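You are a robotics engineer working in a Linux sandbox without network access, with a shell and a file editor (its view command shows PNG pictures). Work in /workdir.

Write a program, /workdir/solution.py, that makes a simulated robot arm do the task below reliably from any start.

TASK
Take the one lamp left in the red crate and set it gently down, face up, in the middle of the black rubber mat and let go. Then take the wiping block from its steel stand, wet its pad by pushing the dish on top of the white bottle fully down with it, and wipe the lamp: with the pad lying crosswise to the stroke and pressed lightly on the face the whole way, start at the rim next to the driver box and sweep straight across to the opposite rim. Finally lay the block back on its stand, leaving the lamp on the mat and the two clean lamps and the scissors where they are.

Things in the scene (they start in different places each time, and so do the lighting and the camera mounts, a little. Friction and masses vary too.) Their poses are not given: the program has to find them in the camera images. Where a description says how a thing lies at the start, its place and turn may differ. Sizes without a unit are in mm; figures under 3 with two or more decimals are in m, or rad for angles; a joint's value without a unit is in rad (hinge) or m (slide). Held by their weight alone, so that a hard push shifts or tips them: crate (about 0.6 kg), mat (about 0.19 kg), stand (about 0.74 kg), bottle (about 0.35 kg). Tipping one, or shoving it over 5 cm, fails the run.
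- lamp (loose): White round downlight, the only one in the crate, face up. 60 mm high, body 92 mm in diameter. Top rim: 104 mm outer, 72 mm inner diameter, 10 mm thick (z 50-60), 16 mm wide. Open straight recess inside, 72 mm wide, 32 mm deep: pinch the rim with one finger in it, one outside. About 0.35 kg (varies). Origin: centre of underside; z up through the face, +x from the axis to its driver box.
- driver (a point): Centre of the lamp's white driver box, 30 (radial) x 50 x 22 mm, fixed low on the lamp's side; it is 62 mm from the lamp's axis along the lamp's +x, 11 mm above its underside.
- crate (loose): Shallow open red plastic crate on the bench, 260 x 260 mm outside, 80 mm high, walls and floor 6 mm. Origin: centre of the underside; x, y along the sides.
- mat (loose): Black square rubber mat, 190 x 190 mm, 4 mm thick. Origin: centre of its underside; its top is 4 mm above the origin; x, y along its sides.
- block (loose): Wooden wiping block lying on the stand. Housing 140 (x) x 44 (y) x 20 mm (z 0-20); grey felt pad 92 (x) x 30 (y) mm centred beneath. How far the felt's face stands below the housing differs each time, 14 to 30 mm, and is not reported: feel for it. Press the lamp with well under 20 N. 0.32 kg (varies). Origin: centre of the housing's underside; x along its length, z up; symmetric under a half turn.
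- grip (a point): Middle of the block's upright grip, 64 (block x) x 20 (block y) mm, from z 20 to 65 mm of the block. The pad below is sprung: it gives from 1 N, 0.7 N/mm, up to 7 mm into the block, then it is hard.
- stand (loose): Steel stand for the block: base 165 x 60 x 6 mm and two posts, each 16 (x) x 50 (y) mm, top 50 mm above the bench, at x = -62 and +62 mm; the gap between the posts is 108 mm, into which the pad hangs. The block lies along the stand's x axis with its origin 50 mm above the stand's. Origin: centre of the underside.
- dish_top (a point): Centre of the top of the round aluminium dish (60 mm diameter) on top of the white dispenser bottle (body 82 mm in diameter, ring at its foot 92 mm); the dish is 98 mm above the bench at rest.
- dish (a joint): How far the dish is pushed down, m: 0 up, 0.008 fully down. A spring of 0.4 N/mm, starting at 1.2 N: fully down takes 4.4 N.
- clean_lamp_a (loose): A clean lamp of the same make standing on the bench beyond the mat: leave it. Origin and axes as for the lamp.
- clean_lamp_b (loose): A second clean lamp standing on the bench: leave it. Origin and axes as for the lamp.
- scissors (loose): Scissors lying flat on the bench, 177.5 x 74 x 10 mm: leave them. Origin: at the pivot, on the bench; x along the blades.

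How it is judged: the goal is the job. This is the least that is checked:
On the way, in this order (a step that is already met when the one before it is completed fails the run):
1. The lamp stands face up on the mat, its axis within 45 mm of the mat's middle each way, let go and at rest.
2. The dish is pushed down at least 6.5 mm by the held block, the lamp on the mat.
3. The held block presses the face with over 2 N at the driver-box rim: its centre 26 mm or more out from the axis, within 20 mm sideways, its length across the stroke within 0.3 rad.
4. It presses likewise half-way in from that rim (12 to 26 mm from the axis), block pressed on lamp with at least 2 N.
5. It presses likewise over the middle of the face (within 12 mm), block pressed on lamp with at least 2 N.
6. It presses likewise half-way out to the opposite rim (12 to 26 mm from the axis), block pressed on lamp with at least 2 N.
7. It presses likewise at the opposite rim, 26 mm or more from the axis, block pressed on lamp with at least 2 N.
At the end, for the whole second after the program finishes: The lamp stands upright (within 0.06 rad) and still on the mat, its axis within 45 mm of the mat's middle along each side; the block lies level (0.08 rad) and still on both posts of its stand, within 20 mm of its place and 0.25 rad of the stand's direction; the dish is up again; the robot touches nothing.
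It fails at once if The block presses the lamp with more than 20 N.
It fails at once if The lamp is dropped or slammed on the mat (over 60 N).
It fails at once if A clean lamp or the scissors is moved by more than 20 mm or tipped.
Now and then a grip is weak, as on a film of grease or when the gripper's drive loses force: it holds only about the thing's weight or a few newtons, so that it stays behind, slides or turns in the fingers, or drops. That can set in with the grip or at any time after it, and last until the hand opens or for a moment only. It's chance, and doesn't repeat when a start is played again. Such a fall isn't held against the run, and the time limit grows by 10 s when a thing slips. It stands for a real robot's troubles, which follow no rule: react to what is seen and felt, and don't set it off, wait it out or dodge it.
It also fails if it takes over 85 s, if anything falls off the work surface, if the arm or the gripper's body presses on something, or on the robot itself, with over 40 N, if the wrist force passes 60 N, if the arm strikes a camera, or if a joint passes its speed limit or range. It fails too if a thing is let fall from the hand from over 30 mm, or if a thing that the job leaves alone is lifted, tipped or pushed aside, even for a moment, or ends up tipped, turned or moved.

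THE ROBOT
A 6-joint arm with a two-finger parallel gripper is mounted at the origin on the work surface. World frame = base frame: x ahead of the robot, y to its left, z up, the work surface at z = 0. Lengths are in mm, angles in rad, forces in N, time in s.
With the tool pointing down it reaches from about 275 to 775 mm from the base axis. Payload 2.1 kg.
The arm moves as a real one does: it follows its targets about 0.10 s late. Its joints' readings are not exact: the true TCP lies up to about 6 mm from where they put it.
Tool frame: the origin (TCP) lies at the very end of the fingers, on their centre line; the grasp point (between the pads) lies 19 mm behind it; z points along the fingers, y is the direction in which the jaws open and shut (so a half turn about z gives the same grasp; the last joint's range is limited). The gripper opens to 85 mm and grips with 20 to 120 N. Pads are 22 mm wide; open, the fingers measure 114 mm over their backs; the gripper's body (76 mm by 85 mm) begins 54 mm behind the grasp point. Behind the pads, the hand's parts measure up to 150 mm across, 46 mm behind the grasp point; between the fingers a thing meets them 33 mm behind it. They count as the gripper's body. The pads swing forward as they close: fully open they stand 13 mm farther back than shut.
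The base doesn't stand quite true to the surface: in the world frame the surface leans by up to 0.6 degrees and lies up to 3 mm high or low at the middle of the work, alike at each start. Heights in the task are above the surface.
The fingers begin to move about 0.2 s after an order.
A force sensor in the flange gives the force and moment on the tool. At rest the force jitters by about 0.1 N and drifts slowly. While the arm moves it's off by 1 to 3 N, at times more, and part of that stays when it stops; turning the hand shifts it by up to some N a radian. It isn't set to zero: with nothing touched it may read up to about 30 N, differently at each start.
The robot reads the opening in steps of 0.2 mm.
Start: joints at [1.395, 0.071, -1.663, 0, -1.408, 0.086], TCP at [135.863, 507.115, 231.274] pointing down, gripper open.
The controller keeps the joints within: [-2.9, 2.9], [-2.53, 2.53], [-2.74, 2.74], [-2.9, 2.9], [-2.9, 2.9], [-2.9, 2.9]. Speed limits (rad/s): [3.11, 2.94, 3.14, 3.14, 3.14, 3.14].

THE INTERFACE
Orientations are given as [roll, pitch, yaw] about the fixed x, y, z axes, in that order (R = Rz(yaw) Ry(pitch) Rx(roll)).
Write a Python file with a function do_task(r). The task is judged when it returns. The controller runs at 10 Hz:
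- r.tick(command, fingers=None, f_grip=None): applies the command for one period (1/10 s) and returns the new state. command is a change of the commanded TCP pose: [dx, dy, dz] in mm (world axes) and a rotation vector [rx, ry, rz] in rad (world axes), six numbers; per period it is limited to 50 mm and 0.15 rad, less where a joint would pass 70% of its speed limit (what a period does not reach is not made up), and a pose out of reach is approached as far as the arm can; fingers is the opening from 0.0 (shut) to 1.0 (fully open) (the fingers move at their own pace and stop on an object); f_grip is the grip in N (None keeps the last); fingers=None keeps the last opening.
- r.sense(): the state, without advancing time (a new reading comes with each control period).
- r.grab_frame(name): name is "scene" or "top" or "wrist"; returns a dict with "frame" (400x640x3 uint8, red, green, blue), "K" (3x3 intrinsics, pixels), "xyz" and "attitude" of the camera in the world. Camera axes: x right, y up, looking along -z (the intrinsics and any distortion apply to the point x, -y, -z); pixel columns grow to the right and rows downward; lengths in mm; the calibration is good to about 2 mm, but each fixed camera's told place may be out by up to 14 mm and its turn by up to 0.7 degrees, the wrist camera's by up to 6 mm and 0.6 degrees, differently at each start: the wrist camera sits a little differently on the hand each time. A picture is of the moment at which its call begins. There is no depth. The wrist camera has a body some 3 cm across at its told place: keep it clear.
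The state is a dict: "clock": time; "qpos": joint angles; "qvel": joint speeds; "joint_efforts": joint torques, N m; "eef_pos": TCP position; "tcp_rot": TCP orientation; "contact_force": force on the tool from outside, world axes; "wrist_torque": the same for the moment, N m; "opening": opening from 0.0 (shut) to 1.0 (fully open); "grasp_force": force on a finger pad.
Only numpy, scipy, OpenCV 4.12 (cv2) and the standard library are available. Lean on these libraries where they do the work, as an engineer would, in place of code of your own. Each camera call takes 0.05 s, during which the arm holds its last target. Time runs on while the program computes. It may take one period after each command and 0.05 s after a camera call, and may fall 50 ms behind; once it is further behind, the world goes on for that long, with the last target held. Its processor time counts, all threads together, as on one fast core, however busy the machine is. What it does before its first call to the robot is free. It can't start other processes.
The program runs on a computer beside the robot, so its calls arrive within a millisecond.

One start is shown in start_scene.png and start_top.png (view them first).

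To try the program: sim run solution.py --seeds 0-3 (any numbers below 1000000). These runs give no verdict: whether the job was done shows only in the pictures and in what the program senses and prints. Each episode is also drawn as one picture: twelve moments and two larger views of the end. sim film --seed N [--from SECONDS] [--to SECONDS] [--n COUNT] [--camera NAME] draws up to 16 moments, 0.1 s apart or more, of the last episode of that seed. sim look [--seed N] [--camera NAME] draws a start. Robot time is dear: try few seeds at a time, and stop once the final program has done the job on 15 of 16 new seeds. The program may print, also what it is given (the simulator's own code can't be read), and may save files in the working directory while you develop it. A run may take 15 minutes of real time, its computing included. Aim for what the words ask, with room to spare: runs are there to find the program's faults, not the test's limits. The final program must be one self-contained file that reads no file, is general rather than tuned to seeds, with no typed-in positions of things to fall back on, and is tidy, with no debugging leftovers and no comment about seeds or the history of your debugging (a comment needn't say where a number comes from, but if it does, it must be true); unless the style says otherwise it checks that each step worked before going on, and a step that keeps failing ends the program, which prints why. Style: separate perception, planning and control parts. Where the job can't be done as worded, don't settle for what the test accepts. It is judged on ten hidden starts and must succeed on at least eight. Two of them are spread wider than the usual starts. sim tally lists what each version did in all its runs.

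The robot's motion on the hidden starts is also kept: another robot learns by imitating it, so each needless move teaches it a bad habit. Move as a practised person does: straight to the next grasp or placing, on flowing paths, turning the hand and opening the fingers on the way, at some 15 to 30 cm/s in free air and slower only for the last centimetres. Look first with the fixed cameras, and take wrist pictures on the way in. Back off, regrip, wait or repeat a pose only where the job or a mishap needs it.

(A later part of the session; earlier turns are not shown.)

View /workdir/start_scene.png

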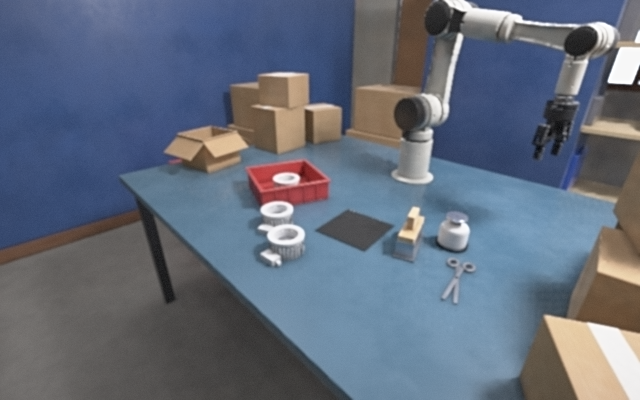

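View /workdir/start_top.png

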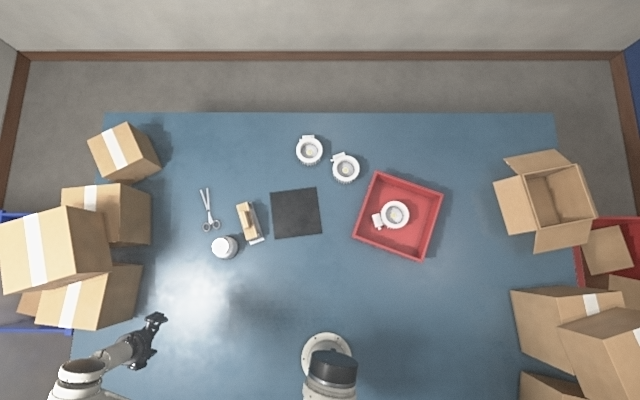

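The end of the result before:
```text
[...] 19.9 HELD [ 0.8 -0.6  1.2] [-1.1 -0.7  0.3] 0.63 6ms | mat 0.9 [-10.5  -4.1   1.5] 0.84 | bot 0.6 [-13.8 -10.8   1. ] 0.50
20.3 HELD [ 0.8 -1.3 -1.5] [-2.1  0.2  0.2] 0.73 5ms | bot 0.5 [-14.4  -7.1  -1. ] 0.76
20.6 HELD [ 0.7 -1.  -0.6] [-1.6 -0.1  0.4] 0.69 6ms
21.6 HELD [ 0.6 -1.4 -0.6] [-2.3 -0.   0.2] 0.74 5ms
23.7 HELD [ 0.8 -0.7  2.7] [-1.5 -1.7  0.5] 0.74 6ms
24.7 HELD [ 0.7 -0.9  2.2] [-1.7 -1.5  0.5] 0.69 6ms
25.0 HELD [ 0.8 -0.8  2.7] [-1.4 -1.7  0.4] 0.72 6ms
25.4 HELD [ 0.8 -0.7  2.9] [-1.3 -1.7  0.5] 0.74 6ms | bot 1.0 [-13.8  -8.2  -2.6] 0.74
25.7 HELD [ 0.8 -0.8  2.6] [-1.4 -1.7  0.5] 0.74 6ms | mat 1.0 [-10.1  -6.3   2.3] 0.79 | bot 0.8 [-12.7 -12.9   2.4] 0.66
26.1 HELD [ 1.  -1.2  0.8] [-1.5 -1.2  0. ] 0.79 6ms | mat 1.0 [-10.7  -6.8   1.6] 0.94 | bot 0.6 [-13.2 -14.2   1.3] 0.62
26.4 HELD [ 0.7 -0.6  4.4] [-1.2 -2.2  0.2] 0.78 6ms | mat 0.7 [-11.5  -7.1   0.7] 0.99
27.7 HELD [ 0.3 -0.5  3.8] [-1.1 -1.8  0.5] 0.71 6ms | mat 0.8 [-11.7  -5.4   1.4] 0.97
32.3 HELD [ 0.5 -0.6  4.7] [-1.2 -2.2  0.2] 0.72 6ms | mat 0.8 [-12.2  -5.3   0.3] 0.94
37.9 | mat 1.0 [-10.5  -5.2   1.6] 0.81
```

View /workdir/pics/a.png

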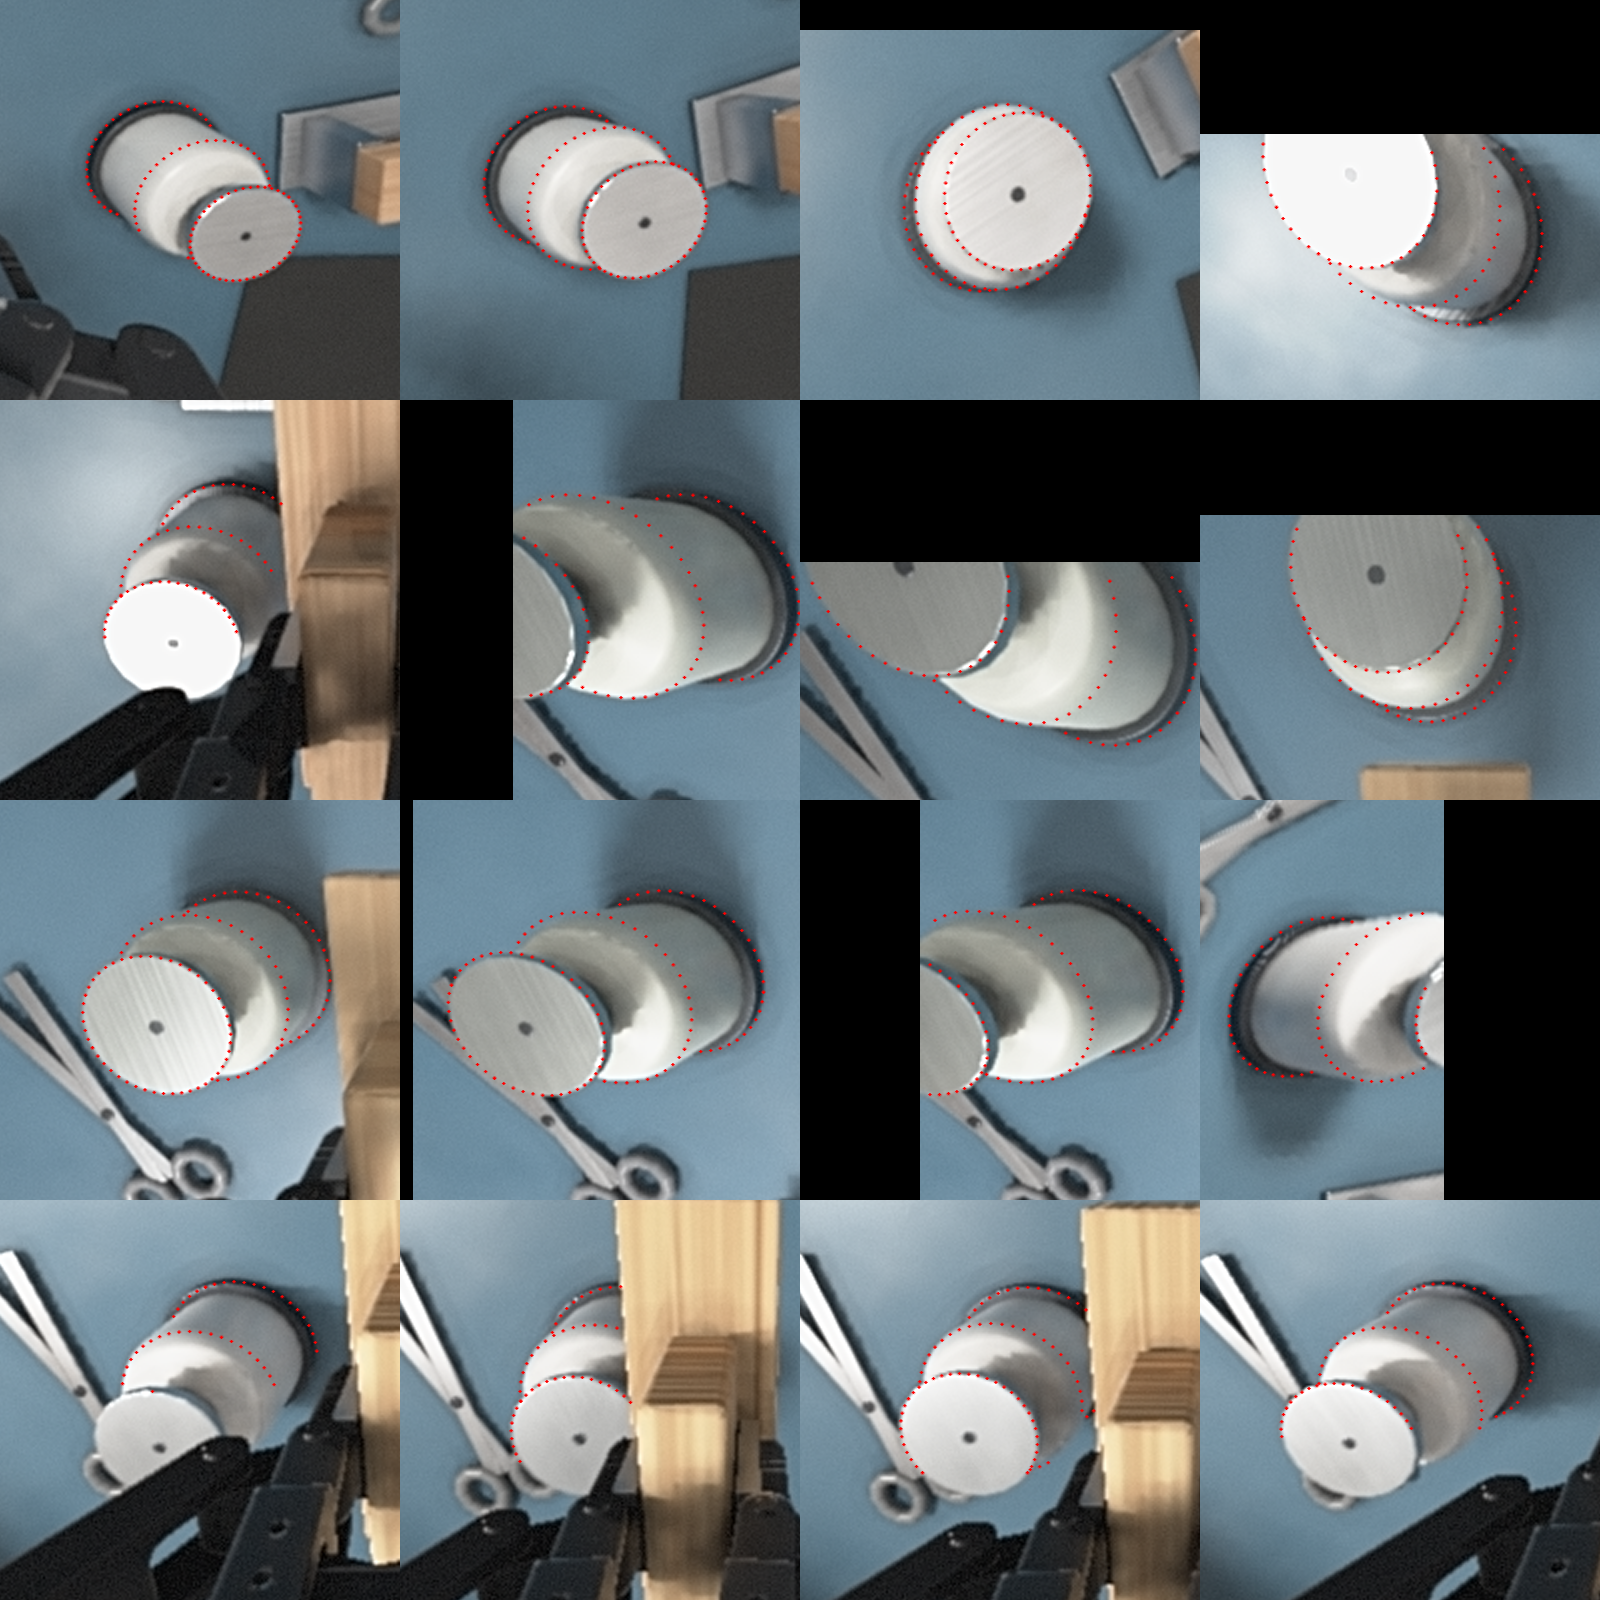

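```bash
cd /workdir; python3 - <<'E'
s=open('dev/b_perc.py').read()
s=s.replace('''    return (turn_to_driver(top, rim), pose_at(top_score, bottle, 0),
            [pose_at(lamp_score, cell, 0) for cell in cells])
''','''    bottle = fit_pose(top, BOTTLE, pose_at(top_score, bottle, 0), ON_BENCH, (2,))[0]
    return turn_to_driver(top, rim), bottle, [pose_at(lamp_score, cell, 0) for cell in cells]
''')
s=s.replace('''ON_BENCH = (20, 20, 1e-3, 1e-4, 1e-4, 0.2)
''','''# How far a pose may be off when it is fitted.
ON_BENCH = (20, 20, 1e-3, 1e-4, 1e-4, 0.2)
LEVEL = (15, 15, 4, 1e-4, 1e-4, 0.1)
ANY_WAY = (6, 6, 6, 0.15, 0.15, 0.15)
''')
s+='''class Eyes:
    """The three cameras. The wrist camera's mount is corrected from its first picture."""

    def __init__(self, robot):
        self.robot = robot
        shot, state = robot.grab_frame("wrist"), robot.sense()
        tool = pose_from_angles(state["eef_pos"], state["tcp_rot"])
        self.intrinsics = shot["K"]
        self.told = np.linalg.inv(tool) @ pose_from_angles(shot["xyz"], shot["attitude"])
        self.mount = calibrate_mount(shot["frame"], shot["K"], self.told)

    def fixed(self, name):
        shot = self.robot.grab_frame(name)
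        return View(shot["frame"], shot["K"], pose_from_angles(shot["xyz"], shot["attitude"]))

    def wrist_at(self, tool, gap, image=None):
        view = View(image, self.intrinsics, tool @ self.mount, [(tool, hand_solids(gap))])
        view.tool = tool
        return view

    def wrist(self, gap):
        shot = self.robot.grab_frame("wrist")
        tool = pose_from_angles(shot["xyz"], shot["attitude"]) @ np.linalg.inv(self.told)
        return self.wrist_at(tool, gap, shot["frame"])


@dataclass
class Thing:
    name: str
    shape: Shape
    pose: np.ndarray
    seen_close: bool = False

    @property
    def position(self):
        return self.pose[:3, 3]

    def share_in(self, view):
        """Share of the outline facing the camera that the view shows."""
        eye = transform(np.linalg.inv(self.pose), view.eye)
        facing = ~self.shape.hides(self.shape.points, eye)
        return view.sees(self.shape, self.pose).sum() / max(facing.sum(), 1)


class Scene:
    """Where the things are: first from the fixed cameras, then from the wrist camera."""

    def __init__(self, top, side):
        crate = find_crate(top)
        lamp, bottle, clean_lamps = find_round_things(top, side, crate)
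        self.crate, self.mat = Thing("crate", CRATE, crate), Thing("mat", MAT, find_mat(top))
        self.lamp, self.block = Thing("lamp", LAMP, lamp), Thing("block", BLOCK, find_block(top))
        self.bottle = Thing("bottle", BOTTLE, bottle)
        self.clean_lamps = [Thing("clean lamp", RIM, pose) for pose in clean_lamps]
        things = [self.crate, self.mat, self.lamp, self.block, self.bottle, *self.clean_lamps]
        self.surveyed = [(thing, thing.pose) for thing in things]
        self.offsets = []

    def refine(self, thing, view):
        """Fit a thing in a wrist picture; False if it isn't found about where it should be."""
        doubt = 8 if thing.seen_close else 16 if self.offsets else 36
        reach = int(doubt * view.intrinsics[0, 0] / np.linalg.norm(thing.position - view.eye))
        start = search_shift(view, thing.shape, thing.pose, reach + 2)
        pose, support = fit_pose(view, thing.shape, start, LEVEL)
        if support < 0.55:
            return False
        thing.pose = pose
        if not thing.seen_close:
            thing.seen_close = True
            self.spread_offset(thing)
        return True

    def spread_offset(self, anchor):
        """Carry the top camera's error, as seen on `anchor`, over to things not yet seen close."""
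        surveyed = next(pose for thing, pose in self.surveyed if thing is anchor)[:3, 3]
        self.offsets.append((surveyed, (anchor.position - surveyed) * [1, 1, 0]))
        places, offsets = map(np.array, zip(*self.offsets))
        for thing, pose in self.surveyed:
            if not thing.seen_close:
                weights = 1 / (np.sum((places - pose[:3, 3]) ** 2, axis=1) + 50 ** 2)
                thing.pose = make_pose(np.average(offsets, 0, weights)) @ pose


'''
open('dev/b_perc.py','w').write(s)
E
cat > dev/c_plan.py <<'E'
# --------------------------------------------------------------------------------------
# Planning
# --------------------------------------------------------------------------------------

TRAVEL_SPEED, LIFT_SPEED, TURN_SPEED, RAMP = 280.0, 200.0, 1.1, 0.4
CLEARANCE = 14.0
APPROACH_GAP = 46.0
RIM_GRIP_HEIGHT, BLOCK_GRIP_HEIGHT = 37.0, 26.0
WIPE_START, WIPE_END = 41.0, -39.0
POINT_DOWN = np.diag([1.0, -1.0, -1.0, 1.0])
UP = np.array([0.0, 0.0, 1.0, 0.0, 0.0, 0.0])


@dataclass
class Stroke:
    """A smooth change of the target [x, y, z, roll, pitch, yaw]. Strokes add up."""
    change: np.ndarray
    start: float
    duration: float

    @classmethod
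    def at_speed(cls, change, speed, start=0.0):
        steady = max(np.linalg.norm(change[:3]) / speed, np.linalg.norm(change[3:]) / TURN_SPEED)
        return cls(change, start, steady + RAMP if steady > RAMP
                   else max(2 * np.sqrt(steady * RAMP), 2 * PERIOD))

    @property
    def end(self):
        return self.start + self.duration

    def progress(self, time):
        ramp = min(RAMP, self.duration / 2)

        def eased(t):
            inside = np.clip(t, 0, ramp)
            return (inside / 2 - ramp / (2 * np.pi) * np.sin(np.pi * inside / ramp)
                    + np.maximum(t - ramp, 0))

        return (eased(time - self.start) - eased(time - self.end + ramp)) / (self.duration - ramp)


def target_for(tool):
    """A tool pose as [x, y, z, roll, pitch, yaw], yaw within the last joint's turn."""
    roll, pitch, yaw = Rotation.from_matrix(tool[:3, :3]).as_euler("xyz")
    bearing = np.arctan2(tool[1, 3], tool[0, 3])
    return np.array([*tool[:3, 3], roll % (2 * np.pi), pitch, bearing + wrap(yaw - bearing)])


def wrist_cost(tool, yaw):
    """How far the hand must turn from `yaw` to this pose; prohibitive near the joint's limit."""
    target = target_for(tool)
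    twist = abs(target[5] - np.arctan2(target[1], target[0]))
    return abs(target[5] - yaw) + 20 * max(0.0, twist - 2.3)


def obstacles(scene, stand, but):
    """(centre, radius, top) of what stands on the bench, without the things in `but`."""
    crate = [(transform(scene.crate.pose, (x, y, 0)), 62.0, CRATE_HEIGHT)
             for x in (-87, 0, 87) for y in (-87, 0, 87)]
    found = crate + [(scene.bottle.position, 46.0, DISH_TOP), (stand[:3, 3], 85.0, STAND_TOP)]
    found += [(lamp.position, DRIVER_REACH, lamp.position[2] + LAMP_HEIGHT)
              for lamp in (scene.lamp, *scene.clean_lamps) if lamp is not but]
    if scene.block is not but:
        found.append((scene.block.position, 74.0, scene.block.position[2] + GRIP_TOP))
    return found


def plan_flight(start, goal, rise, drop, things, radius, hang, slack=6.0):
    """Lift, traverse and descent, overlapping as far as the obstacles allow.

    The hand keeps within `slack` of the upright through the start for the first `rise`
    and of that through the goal for the last `drop`. Its load has the given `radius`
    and hangs `hang` below the TCP.
    """
    across = Stroke.at_speed((goal - start) * (1 - UP), TRAVEL_SPEED)
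    times = np.linspace(0, across.duration, 60)
    path = start[:2] + across.progress(times)[:, None] * across.change[:2]
    floor = np.interp(times, times[[0, -1]], [start[2] + rise, goal[2] + drop]).clip(
        None, min(start[2] + rise, goal[2] + drop))
    away = [np.linalg.norm(path - end[:2], axis=1) > slack for end in (start, goal)]
    free = away[0] & away[1]
    if not free.any():
        return [across, Stroke.at_speed((goal - start) * UP, LIFT_SPEED)]
    floor[np.flatnonzero(free)[0]] = start[2] + rise
    floor[np.flatnonzero(free)[-1]] = max(floor[np.flatnonzero(free)[-1]], goal[2] + drop)
    for centre, size, top in things:
        near = np.linalg.norm(path - centre[:2], axis=1) < size + radius
        floor[near] = np.maximum(floor[near], top + hang + CLEARANCE)
    times, floor = times[free], floor[free]
    cruise = floor.max() + 4
    if cruise < start[2]:
        lift = Stroke((cruise - start[2]) * UP, 0.0, across.duration)
    else:
        lift = Stroke.at_speed((cruise - start[2]) * UP, LIFT_SPEED)
        while (start[2] + lift.progress(times + across.start) * lift.change[2] < floor).any():
            across.start += PERIOD / 2
    sink = Stroke.at_speed((goal[2] - cruise) * UP, LIFT_SPEED, max(across.end, lift.end))
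    while True:
        sooner = Stroke(sink.change, sink.start - PERIOD / 2, sink.duration)
        height = start[2] + sum(s.progress(times + across.start) * s.change[2]
                                for s in (lift, sooner))
        if (height < floor).any() or sooner.end < max(across.end, lift.end):
            return [lift, across, sink]
        sink = sooner


def rim_grip(angle, turn):
    """Tool pose in the lamp's frame that pinches the rim `angle` round from the driver box."""
    place = RIM_MIDDLE * heading(angle) + [0, 0, RIM_GRIP_HEIGHT]
    return make_pose(place, angle + turn) @ POINT_DOWN


def choose_rim_grip(scene, next_yaw):
    """Pinch the rim near the driver box, where the outer finger has room."""
    to_crate = np.linalg.inv(scene.crate.pose) @ scene.lamp.pose
    finger_back = RIM_MIDDLE + APPROACH_GAP / 2 + FINGER_THICKNESS

    def cost(angle, turn):
        finger = transform(to_crate, finger_back * heading(angle))
        inside = np.abs(to_crate[:2, 3]).max() < CRATE_SIDE / 2
        room = CRATE_SIDE / 2 - np.abs(finger[:2]).max()
        room = room - CRATE_WALL if inside else -room
        return (1.5 * abs(angle) + 0.5 * max(0.0, 26 - room)
                + wrist_cost(scene.lamp.pose @ rim_grip(angle, turn), next_yaw))

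    options = [(angle, turn) for angle in np.radians(np.arange(-180, 180, 15))
               for turn in (np.pi / 2, -np.pi / 2)]
    return rim_grip(*min(options, key=lambda option: cost(*option)))


def choose_block_grip(block, yaw):
    grips = [make_pose((0, 0, BLOCK_GRIP_HEIGHT), turn) @ POINT_DOWN for turn in (0, np.pi)]
    return min(grips, key=lambda grip: wrist_cost(block @ grip, yaw))


def choose_lamp_turn(middle, grip, block_yaw, hand_yaw):
    """Yaw for the lamp on the mat that lets the block wipe it without being turned."""
    return min((block_yaw + np.pi / 2, block_yaw - np.pi / 2),
               key=lambda yaw: wrist_cost(make_pose(middle, yaw) @ grip, hand_yaw))


def choose_wipe_turn(lamp, grip, hand_yaw):
    """The block's yaw in the lamp's frame: crosswise to the stroke, either way round."""
    return min((np.pi / 2, -np.pi / 2),
               key=lambda turn: wrist_cost(lamp @ make_pose((0, 0, 0), turn) @ grip, hand_yaw))


E
cat > dev/d_ctrl.py <<'E'
# --------------------------------------------------------------------------------------
# Control
# --------------------------------------------------------------------------------------

CRASH_FORCE = 28.0
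EMPTY_GAP = 7.0


class Arm:
    """Plays strokes at the controller's rate and keeps watch on force and grip."""

    def __init__(self, robot):
        self.robot, self.state = robot, robot.sense()
        self.target = target_for(self.tool)
        self.time, self.strokes = 0.0, []
        self.fingers, self.grip_force, self.holding = 1.0, None, False
        self.lifts = [self.state["contact_force"][2]]

    @property
    def tool(self):
        return pose_from_angles(self.state["eef_pos"], self.state["tcp_rot"])

    @property
    def height(self):
        return self.state["eef_pos"][2]

    @property
    def gap(self):
        return self.state["opening"] * FULL_OPENING

    @property
    def to_go(self):
        """What the running strokes have yet to add to the target."""
        return sum(((1 - s.progress(self.time)) * s.change for s in self.strokes), np.zeros(6))

    @property
    def time_to_go(self):
        return max((s.end - self.time for s in self.strokes), default=0.0)

    def free_lift(self, ticks=15):
        """The upward force that has been read lately: the zero for what is felt next."""
        return np.median(self.lifts[-ticks:])

    def play(self, strokes):
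        self.strokes += [Stroke(s.change, s.start + self.time, s.duration) for s in strokes]

    def steer_to(self, goal):
        """Bend the running strokes so that they end at `goal`."""
        change = goal - self.target - self.to_go
        sideways = max((s.end - self.time for s in self.strokes if s.change[:2].any()), default=0)
        for part, time in ((1 - UP, sideways), (UP, self.time_to_go)):
            least = Stroke.at_speed(change * part, LIFT_SPEED / 2).duration
            self.play([Stroke(change * part, 0.0, max(least, time))])

    def step(self, sink=0.0):
        """One period along the strokes, and down at `sink` mm/s on top of them."""
        before, now = self.target, self.time + PERIOD
        self.target = before - sink * PERIOD * UP + sum(
            (s.progress(now) - s.progress(self.time)) * s.change for s in self.strokes)
        self.time, self.strokes = now, [s for s in self.strokes if s.end > now + 1e-6]
        turn = (Rotation.from_euler("xyz", self.target[3:])
                * Rotation.from_euler("xyz", before[3:]).inv())
        self.state = self.robot.tick([*(self.target - before)[:3], *turn.as_rotvec()],
                                     self.fingers, self.grip_force)
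        self.lifts.append(self.state["contact_force"][2])
        if self.holding and self.gap < EMPTY_GAP:
            raise Slip("it left the fingers")

    def finish(self, but=0.0):
        """Play the strokes until only `but` seconds of them are left."""
        while self.time_to_go > but + 1e-6:
            self.step()

    def brake(self):
        """Drop the strokes and come to rest within a few periods."""
        speed = sum(((s.progress(self.time + PERIOD) - s.progress(self.time)) * s.change
                     for s in self.strokes), np.zeros(6))
        self.strokes = []
        for share in (0.6, 0.25):
            self.play([Stroke(share * speed, 0.0, PERIOD)])
            self.step()

    def set_gap(self, gap):
        self.fingers = gap / FULL_OPENING

    def close(self, force):
        """Shut the fingers as the last stroke ends; returns the gap at which they stop."""
        self.finish(but=PERIOD)
        self.fingers, self.grip_force = 0.0, force
        gaps = [self.gap]
        for _ in range(15):
            self.step()
            gaps.append(self.gap)
            if gaps[-1] < gaps[0] - 3 and (self.state["grasp_force"] > force / 2
                                           or gaps[-2] - gaps[-1] < 0.3):
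                break
        return self.gap

    def release(self, gap):
        self.holding, held = False, self.gap
        self.set_gap(gap)
        for _ in range(10):
            self.step()
            if self.gap > min(held + 8, gap - 2):
                break

    def touch_down(self, travel):
        """Creep on from the running descent until the load is carried; False if it never is."""
        zero, lowest = self.free_lift(), (self.target + self.to_go)[2] - travel
        while self.target[2] > lowest:
            self.step(sink=9.0 if self.time_to_go < 2.5 * PERIOD else 0.0)
            if self.lifts[-1] - zero > (3.0 if self.time_to_go < 2.5 * PERIOD else 7.0):
                self.strokes = []
                self.play([Stroke(np.clip(self.height - self.target[2] - 1, 0, 20) * UP, 0, PERIOD)])
                return True
        return False

    def press_home(self, travel):
        """Push down through springs to their hard stop, slowing as the force grows.

        Returns the height of the stop and how far the springs gave, or None without a stop.
        """
        self.finish(but=3 * PERIOD)
        zero, lowest = self.free_lift(), (self.target + self.to_go)[2] - travel
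        force, untouched = 0.0, self.height
        while force < 7.3:
            if self.target[2] < lowest:
                return None
            self.step(sink=np.interp(force, (1.2, 3.0, 5.0), (32.0, 20.0, 8.0)))
            force = self.lifts[-1] - zero
            if force < 1.6:
                untouched = self.height
        self.strokes = []
        return self.height, untouched - self.height

    def press_lightly(self, force, travel):
        """Sink until the pad's spring carries `force`; returns the force zero, or None."""
        self.finish(but=2 * PERIOD)
        lowest, levels = (self.target + self.to_go)[2] - travel, []
        zero, first = self.free_lift(), len(self.lifts) + 2
        while len(levels) < 2:
            if self.target[2] < lowest:
                return None
            self.step(sink=11.0)
            felt = self.lifts[-1] - zero
            if felt > 7:
                levels = [self.height + 3] * 2
            elif felt > 1.3:
                levels.append(self.height - (force - felt) / PAD_STIFFNESS)
            else:
                levels = []
                zero = np.median([zero] * 2 + self.lifts[first:-1]) if self.lifts[first:-1] else zero
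        self.strokes = []
        self.play([Stroke((np.mean(levels) - self.target[2]) * UP, 0.0, 2 * PERIOD)])
        self.finish()
        self.step()
        return zero

    def sweep(self, change, speed, force, zero):
        """A level stroke that keeps the pad's force; returns the forces felt on the way."""
        self.play([Stroke.at_speed(change, speed)])
        felt = [self.lifts[-1] - zero]
        while self.strokes:
            error = force - np.mean(felt[-3:])
            self.step(sink=-20.0 if felt[-1] > 9 else np.clip(1.5 * error, -4, 4))
            felt.append(self.lifts[-1] - zero)
        return np.array(felt)


E
cat > dev/e_task.py <<'E'
# --------------------------------------------------------------------------------------
# Task
# --------------------------------------------------------------------------------------

LAMP_GRIP_FORCE, BLOCK_GRIP_FORCE = 80.0, 70.0
WIPE_FORCE, WIPE_SPEED = 4.0, 65.0


class Job:
    def __init__(self, robot):
        self.eyes = Eyes(robot)
        self.scene = Scene(self.eyes.fixed("top"), self.eyes.fixed("scene"))
        self.arm = Arm(robot)
        self.stand = None
        self.held, self.grip, self.pad = None, None, PAD_LONGEST

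    def say(self, text):
        print(f"{self.arm.state['clock']:5.1f} s  {text}")

    def fly(self, tool, rise, drop, slack=6.0):
        arm, scene = self.arm, self.scene
        radius, hang = 45.0, 0.0
        if self.held is scene.lamp:
            radius, hang = RIM_MIDDLE + RIM_OUTER + 6, self.grip[2, 3]
        elif self.held is scene.block:
            radius, hang = 78.0, self.grip[2, 3] + self.pad
        things = obstacles(scene, scene.block.pose if self.stand is None else self.stand, self.held)
        arm.play(plan_flight(arm.target + arm.to_go, target_for(tool), rise, drop, things, radius, hang, slack))

    def in_view(self, thing, share):
        return thing.share_in(self.eyes.wrist_at(self.arm.tool, self.arm.gap)) > share

    def look(self, thing):
        p=thing.pose
        ok=self.scene.refine(thing, self.eyes.wrist(self.arm.gap))
        self.say(f"look {thing.name} {ok} {thing.position.round(1)} {(thing.pose-p)[:3,3].round(1)} togo {self.arm.to_go[:3].round()}")
        return ok

    def held_shift(self):
        view = self.eyes.wrist(self.arm.gap)
        expected = view.tool @ np.linalg.inv(self.grip)
        pose, support = fit_pose(view, self.held.shape, expected, ANY_WAY, (8, 5, 3, 2))
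        e=np.linalg.inv(expected)@pose
        self.say(f"held {e[:3,3].round(1)} {np.degrees(Rotation.from_matrix(e[:3,:3]).as_rotvec()).round(1)} {support:.2f}")

    def take(self, thing, grip, rise, force, on_the_way):
        arm = self.arm
        arm.set_gap(APPROACH_GAP)
        self.fly(thing.pose @ grip, rise, 55.0, 10.0)
        far=False
        while True:
            arm.step()
            sideways = np.linalg.norm(arm.to_go[:2])
            if on_the_way and on_the_way():
                on_the_way=None
                arm.steer_to(target_for(thing.pose @ grip))
            elif not far and sideways < 170 and self.in_view(thing, 0.75):
                far=self.look(thing)
                arm.steer_to(target_for(thing.pose @ grip))
            elif sideways < 30 and arm.to_go[2] > -75:
                self.look(thing)
                arm.steer_to(target_for(thing.pose @ grip))
                break
        gap = arm.close(force)
        self.say(f"gap {gap:.1f}")
        self.held, self.grip, arm.holding = thing, np.linalg.inv(thing.pose) @ pose_from_angles(arm.target[:3], arm.target[3:]), True

    def carry(self, pose, rise, drop, slack=6.0):
        arm=self.arm
        self.fly(pose @ self.grip, rise, drop, slack)
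        z=arm.height
        while arm.height < z+rise*.7 and arm.time_to_go>1: arm.step()
        self.held_shift()
        arm.finish(but=0.8)
        self.held_shift()

    def run(self):
        arm, scene = self.arm, self.scene
        block_grip = choose_block_grip(scene.block.pose, 0.3)
        block_yaw = target_for(scene.block.pose @ block_grip)[5]
        self.take(scene.lamp, choose_rim_grip(scene, block_yaw), 0.0, LAMP_GRIP_FORCE,
                  lambda: self.in_view(scene.mat, 0.55) and self.look(scene.mat))
        middle = scene.mat.position + [0, 0, MAT_TOP]
        place = make_pose(middle, choose_lamp_turn(middle, self.grip, block_yaw, arm.target[5]))
        self.carry(make_pose((0, 0, 5)) @ place, 80.0, 15.0)
        ok=arm.touch_down(15)
        scene.lamp.pose = arm.tool @ np.linalg.inv(self.grip)
        self.say(f"down {ok} {scene.lamp.position.round(1)} {place[:3,3].round(1)}")
        arm.release(APPROACH_GAP); self.held=None
        self.take(scene.block, block_grip, 32.0, BLOCK_GRIP_FORCE,
                  lambda: arm.height > 85 and self.look(scene.lamp))
        self.stand = scene.block.pose
        self.carry(make_pose(scene.bottle.position + [0, 0, DISH_TOP + PAD_LONGEST + 8], yaw_of(self.stand)), 36.0, 4.0)
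        res = arm.press_home(50)
        self.pad = res[0] - self.grip[2, 3] - (scene.bottle.position[2] + DISH_TOP - DISH_TRAVEL - PAD_TRAVEL)
        self.say(f"dish {res} pad {self.pad:.1f}")
        turn = choose_wipe_turn(scene.lamp.pose, self.grip, arm.target[5])
        lamp = make_pose(scene.lamp.position, yaw_of(scene.lamp.pose))
        self.carry(lamp @ make_pose((WIPE_START, 0, LAMP_HEIGHT + self.pad + 7), turn), 22.0, 8.0)
        zero = arm.press_lightly(WIPE_FORCE, 22)
        self.say(f"on lamp, squeeze {lamp[2,3]+LAMP_HEIGHT+self.pad+self.grip[2,3]-arm.height:.1f}")
        felt = arm.sweep(np.r_[(WIPE_END - WIPE_START) * lamp[:3, 0], 0, 0, 0], WIPE_SPEED, WIPE_FORCE, zero)
        self.say(f"wiped {felt.round(1)}")
        self.carry(make_pose((0, 0, 4)) @ self.stand, 14.0, 34.0, 3.0)
        ok=arm.touch_down(12)
        self.say(f"down {ok} {((arm.tool @ np.linalg.inv(self.grip))-self.stand)[:3,3].round(1)}")
        arm.release(APPROACH_GAP); self.held=None
        arm.play([Stroke.at_speed(65 * UP, LIFT_SPEED)])
        arm.finish()
        self.look(scene.block)


def do_task(r):
    try:
        Job(r).run()
    except (Failure, Slip) as error:
        print(f"Stopped: {error}")
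        for i in range(10): r.tick([0]*6)
        r.grab_frame('top');r.grab_frame('wrist');r.grab_frame('scene')
E
sed -i 's/^PAD_SHORTEST, PAD_LONGEST, PAD_TRAVEL = .*/PAD_SHORTEST, PAD_LONGEST, PAD_TRAVEL, PAD_STIFFNESS = 14.0, 30.0, 7.0, 0.7/' dev/a_head.py
cat > dev/mk.sh <<'E'
cat dev/a_head.py dev/b_perc.py dev/c_plan.py dev/d_ctrl.py dev/e_task.py > solution.py; cat solution.py dev/rec.py > dev/x.py
E
sh dev/mk.sh; mkdir -p data/old; mv data/r_* data/old; time sim run dev/x.py --seeds 3-6
```

```text
seed 3: ran (22.3 s)
  peaks (forces smoothed over 0.04 s; joint_speed as a share of its limit): {'wrist_N': 30.95, 'joint_speed': 0.31}
  printed:
      0.8 s  look mat True [412.9 133.5   4.4] [-1.5 13.4  4.4] togo [ 311. -690. -192.]
      2.9 s  look lamp True [ 491.8 -319.    10.3] [-1.1 -3.8  4.3] togo [  69. -150. -171.]
      3.5 s  look lamp True [ 491.8 -319.2    8.9] [-0.1 -0.1 -1.4] togo [  4. -10. -50.]
      4.5 s  gap 13.8
      5.1 s  held [ 1.1  1.7 -1.8] [ 1.  -0.3 -1.4] 0.84
      6.5 s  held [ 1.1  1.4 -1.9] [ 0.7 -0.3 -1.2] 0.84
      8.1 s  down True [413.1 133.7   5.9] [412.9 133.5   8.4]
      8.9 s  look lamp True [412.6 134.6   4.5] [-0.5  1.  -1.4] togo [ 95. 209. -26.]
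      9.2 s  look block True [531.7 410.   48.8] [ 5.5 -3.  -1.2] togo [ 61. 134. -59.]
      9.8 s  look block True [532.1 407.3  48.3] [ 0.5 -2.7 -0.6] togo [  7.  12. -57.]
     10.8 s  gap 19.1
     11.2 s  held [ 0.8 -1.2  1.2] [-2.2 -0.4  0. ] 0.76
     11.7 s  held [ 0.4 -1.7 -1.2] [-2.8  0.8  0.1] 0.81
     13.7 s  dish (np.float64(133.3608493020017), np.float64(16.699822040381918)) pad 24.4
     14.1 s  held [ 0.4 -1.7 -1. ] [-2.7  0.6  0.3] 0.88
     14.5 s  held [-0.4 -0.4 -3.5] [-1.4  1.1  0.3] 0.82
     16.1 s  on lamp, squeeze 0.2
     17.8 s  wiped [3.  3.3 4.2 3.6 3.9 3.1 3.8 3.  2.6 4.  4.2 3.3 3.  3.9 3.1 3.6 3.8 4.1]
     18.1 s  held [-0.5 -0.5 -5.6] [-1.7  1.9  0.7] 0.82
     19.1 s  held [-0.4 -2.  -8.2] [-2.7  2.6 -0. ] 0.79
     19.9 s  down True [-0.5  0.4  7.4]
     20.9 s  look block True [532.4 408.8  49. ] [0.2 1.5 0.7] togo [0. 0. 0.]
    /workdir/data/r_1799216936857.pkl
seed 4: ran (22.65 s)
  peaks (forces smoothed over 0.04 s; joint_speed as a share of its limit): {'wrist_N': 29.63, 'joint_speed': 0.31}
  printed:
      0.9 s  look mat True [582.   50.2  -2.2] [17.6 -5.5 -2.2] togo [ 303. -769. -192.]
      3.4 s  look lamp True [ 496.6 -387.1    9.4] [-4.5 -4.4  3.4] togo [  60. -144. -171.]
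      4.0 s  look lamp True [ 495.4 -386.6    9.1] [-1.1  0.5 -0.4] togo [  7. -18. -70.]
      5.0 s  gap 14.0
      5.6 s  held [ 0.3 -0.2 -2. ] [ 0.8 -0.4 -0.2] 0.72
      7.2 s  held [ 1.1 -1.5 -1.2] [-0.7 -1.2  1. ] 0.73
      8.1 s  down True [581.1  50.8   7.2] [582.   50.2   1.8]
      8.9 s  look lamp True [580.8  49.7   6.9] [-0.3 -1.1 -0.3] togo [-96. 182. -27.]
      9.7 s  look block True [463.1 218.2  48.4] [-12.4   4.   -1.6] togo [ -8.  15. -57.]
     10.6 s  gap 19.1
     11.1 s  held [3.8 0.5 0.4] [ 0.8 -2.7 -0.6] 0.70
     11.3 s  held [ 4.2 -0.1 -1.2] [-0.8 -3.5 -0.2] 0.82
     13.4 s  dish (np.float64(131.59511301425482), np.float64(16.09300500566428)) pad 22.6
     13.8 s  held [2.6 0.7 0.8] [ 1.2 -1.7 -0.4] 0.64
     14.3 s  held [ 3.3 -0.4 -0.5] [-0.8 -2.7  0.4] 0.84
     16.5 s  on lamp, squeeze 5.9
     18.2 s  wiped [3.7 3.7 3.8 4.3 4.6 4.3 3.7 4.3 3.7 3.6 3.9 3.7 3.4 4.3 2.8 3.  3.6 3.5]
     18.6 s  held [3.4 0.6 0. ] [ 1.3 -2.5 -0.2] 0.74
     18.9 s  held [2.7 0.3 0.5] [ 1.2 -0.9  0.2] 0.75
     20.2 s  down True [0.4 0.2 0.5]
     21.3 s  look block True [465.9 218.5  50.1] [2.8 0.3 1.7] togo [0. 0. 0.]
    /workdir/data/r_1799216924993.pkl
seed 5: ran (23.15 s)
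  peaks (forces smoothed over 0.04 s; joint_speed as a share of its limit): {'wrist_N': 12.18, 'joint_speed': 0.4}
  printed:
      1.1 s  look mat True [553.2  38.7   4.3] [4.1 1.1 4.3] togo [ 289. -574. -192.]
      2.9 s  look lamp True [ 511.9 -233.2    9.9] [ 1.1 -7.1  3.9] togo [  76. -148. -170.]
      3.5 s  look lamp True [ 511.1 -232.4    8.5] [-0.8  0.8 -1.4] togo [ 13. -27. -69.]
      4.5 s  gap 13.8
      5.1 s  held [ 1.2 -1.5 -0.6] [-1.1 -1.6  1.6] 0.88
      6.2 s  held [-0.1 -1.7 -1.8] [-0.8 -0.3  1.1] 0.63
      7.6 s  down True [553.3  38.8   7.4] [553.2  38.7   8.3]
      8.4 s  look lamp True [552.2  38.1   6.7] [-1.1 -0.7 -0.7] togo [-31. 370. -27.]
      9.8 s  look block True [497.2 401.3  49.2] [-7.9  4.5 -0.8] togo [ -1.  15. -57.]
     10.7 s  gap 19.1
     11.2 s  held [-2.1 -0.5  1.9] [-1.1  0.3 -0.5] 0.93
     11.4 s  held [-2.  -0.9  1. ] [-1.4  0.5 -0.6] 0.83
     13.2 s  dish (np.float64(136.61243340063638), np.float64(15.804374772770927)) pad 27.6
     13.6 s  held [-2.2 -0.5  1.4] [-1.2  0.6 -0.2] 0.74
     14.2 s  held [-2.2 -0.4  2.6] [-1.2  0.3 -0.3] 0.86
     16.2 s  on lamp, squeeze 4.3
     17.9 s  wiped [3.4 3.8 3.9 4.3 3.2 3.9 4.7 4.  4.8 4.2 3.4 5.  4.3 4.1 3.6 3.  3.4 3.2]
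     18.3 s  held [-2.1 -0.5  1.8] [-1.3  0.5 -0.2] 0.75
     19.6 s  held [-2.1 -0.8  1. ] [-1.3  0.7 -0.5] 0.84
     20.7 s  down True [0.4 0.4 0.5]
     21.8 s  look block True [500.4 400.2  50.6] [ 3.2 -1.2  1.3] togo [0. 0. 0.]
    /workdir/data/r_1799216921336.pkl
seed 6: ran (21.75 s)
  peaks (forces smoothed over 0.04 s; joint_speed as a share of its limit): {'wrist_N': 11.93, 'joint_speed': 0.38}
  printed:
      1.1 s  look mat True [621.2 134.2   5. ] [5.2 4.2 5. ] togo [ 339. -501. -192.]
      2.7 s  look lamp True [ 620.1 -184.1   11.9] [-3.9 -3.7  5.9] togo [  90. -129. -164.]
      3.2 s  look lamp True [ 620.  -184.    10.4] [-0.1  0.1 -1.4] togo [ 11. -18. -61.]
      4.3 s  gap 13.8
      4.9 s  held [ 1.1  1.3 -2.8] [ 0.8 -0.5 -1.3] 0.90
      5.8 s  held [ 0.8  1.1 -2.9] [ 0.7 -0.3 -0.1] 0.77
      7.1 s  down True [621.7 134.4   9.7] [621.2 134.2   9. ]
      7.9 s  look lamp True [620.9 134.9   6.9] [-0.8  0.6 -2.8] togo [-19. 174. -30.]
      8.6 s  look block True [601.5 380.3  50.1] [ 1.9 -1.   0.1] togo [ -2.  15. -57.]
      9.5 s  gap 19.1
     10.0 s  held [-0.7 -0.9 -2.5] [-1.5  1.8  0.1] 0.82
     10.3 s  held [-0.8 -0.9 -2.1] [-1.6  1.7  0.3] 0.80
     12.4 s  dish (np.float64(129.63576968159555), np.float64(17.033021923037296)) pad 20.6
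     12.8 s  held [-1.  -0.8 -1.6] [-1.5  1.6  0.2] 0.82
     13.4 s  held [-0.7 -0.6  1. ] [-0.9  0.5 -0.3] 0.72
     15.3 s  on lamp, squeeze 2.0
     17.0 s  wiped [3.3 3.2 3.6 3.1 3.8 3.5 2.2 3.6 4.1 3.7 3.5 3.9 3.4 3.4 3.6 4.  4.3 3.9]
     17.4 s  held [-2.4 -0.5 -1.9] [-1.2  2.8  0.3] 0.84
     18.1 s  held [-0.9 -0.7 -2.3] [-1.4  1.8  0.3] 0.86
     19.3 s  down True [0.5 0.  0.7]
     20.4 s  look block True [602.5 379.9  46.9] [ 1.  -0.4 -3.2] togo [0. 0. 0.]
    /workdir/data/r_1799216919000.pkl
seed 3 drawn, picture: /workdir/pics/film_19_3.png
seed 4 drawn, picture: /workdir/pics/film_19_4.png
seed 5 drawn, picture: /workdir/pics/film_19_5.png
seed 6 drawn, picture: /workdir/pics/film_19_6.png
4 run

real	1m37.259s
user	0m0.063s
sys	0m0.019s
```

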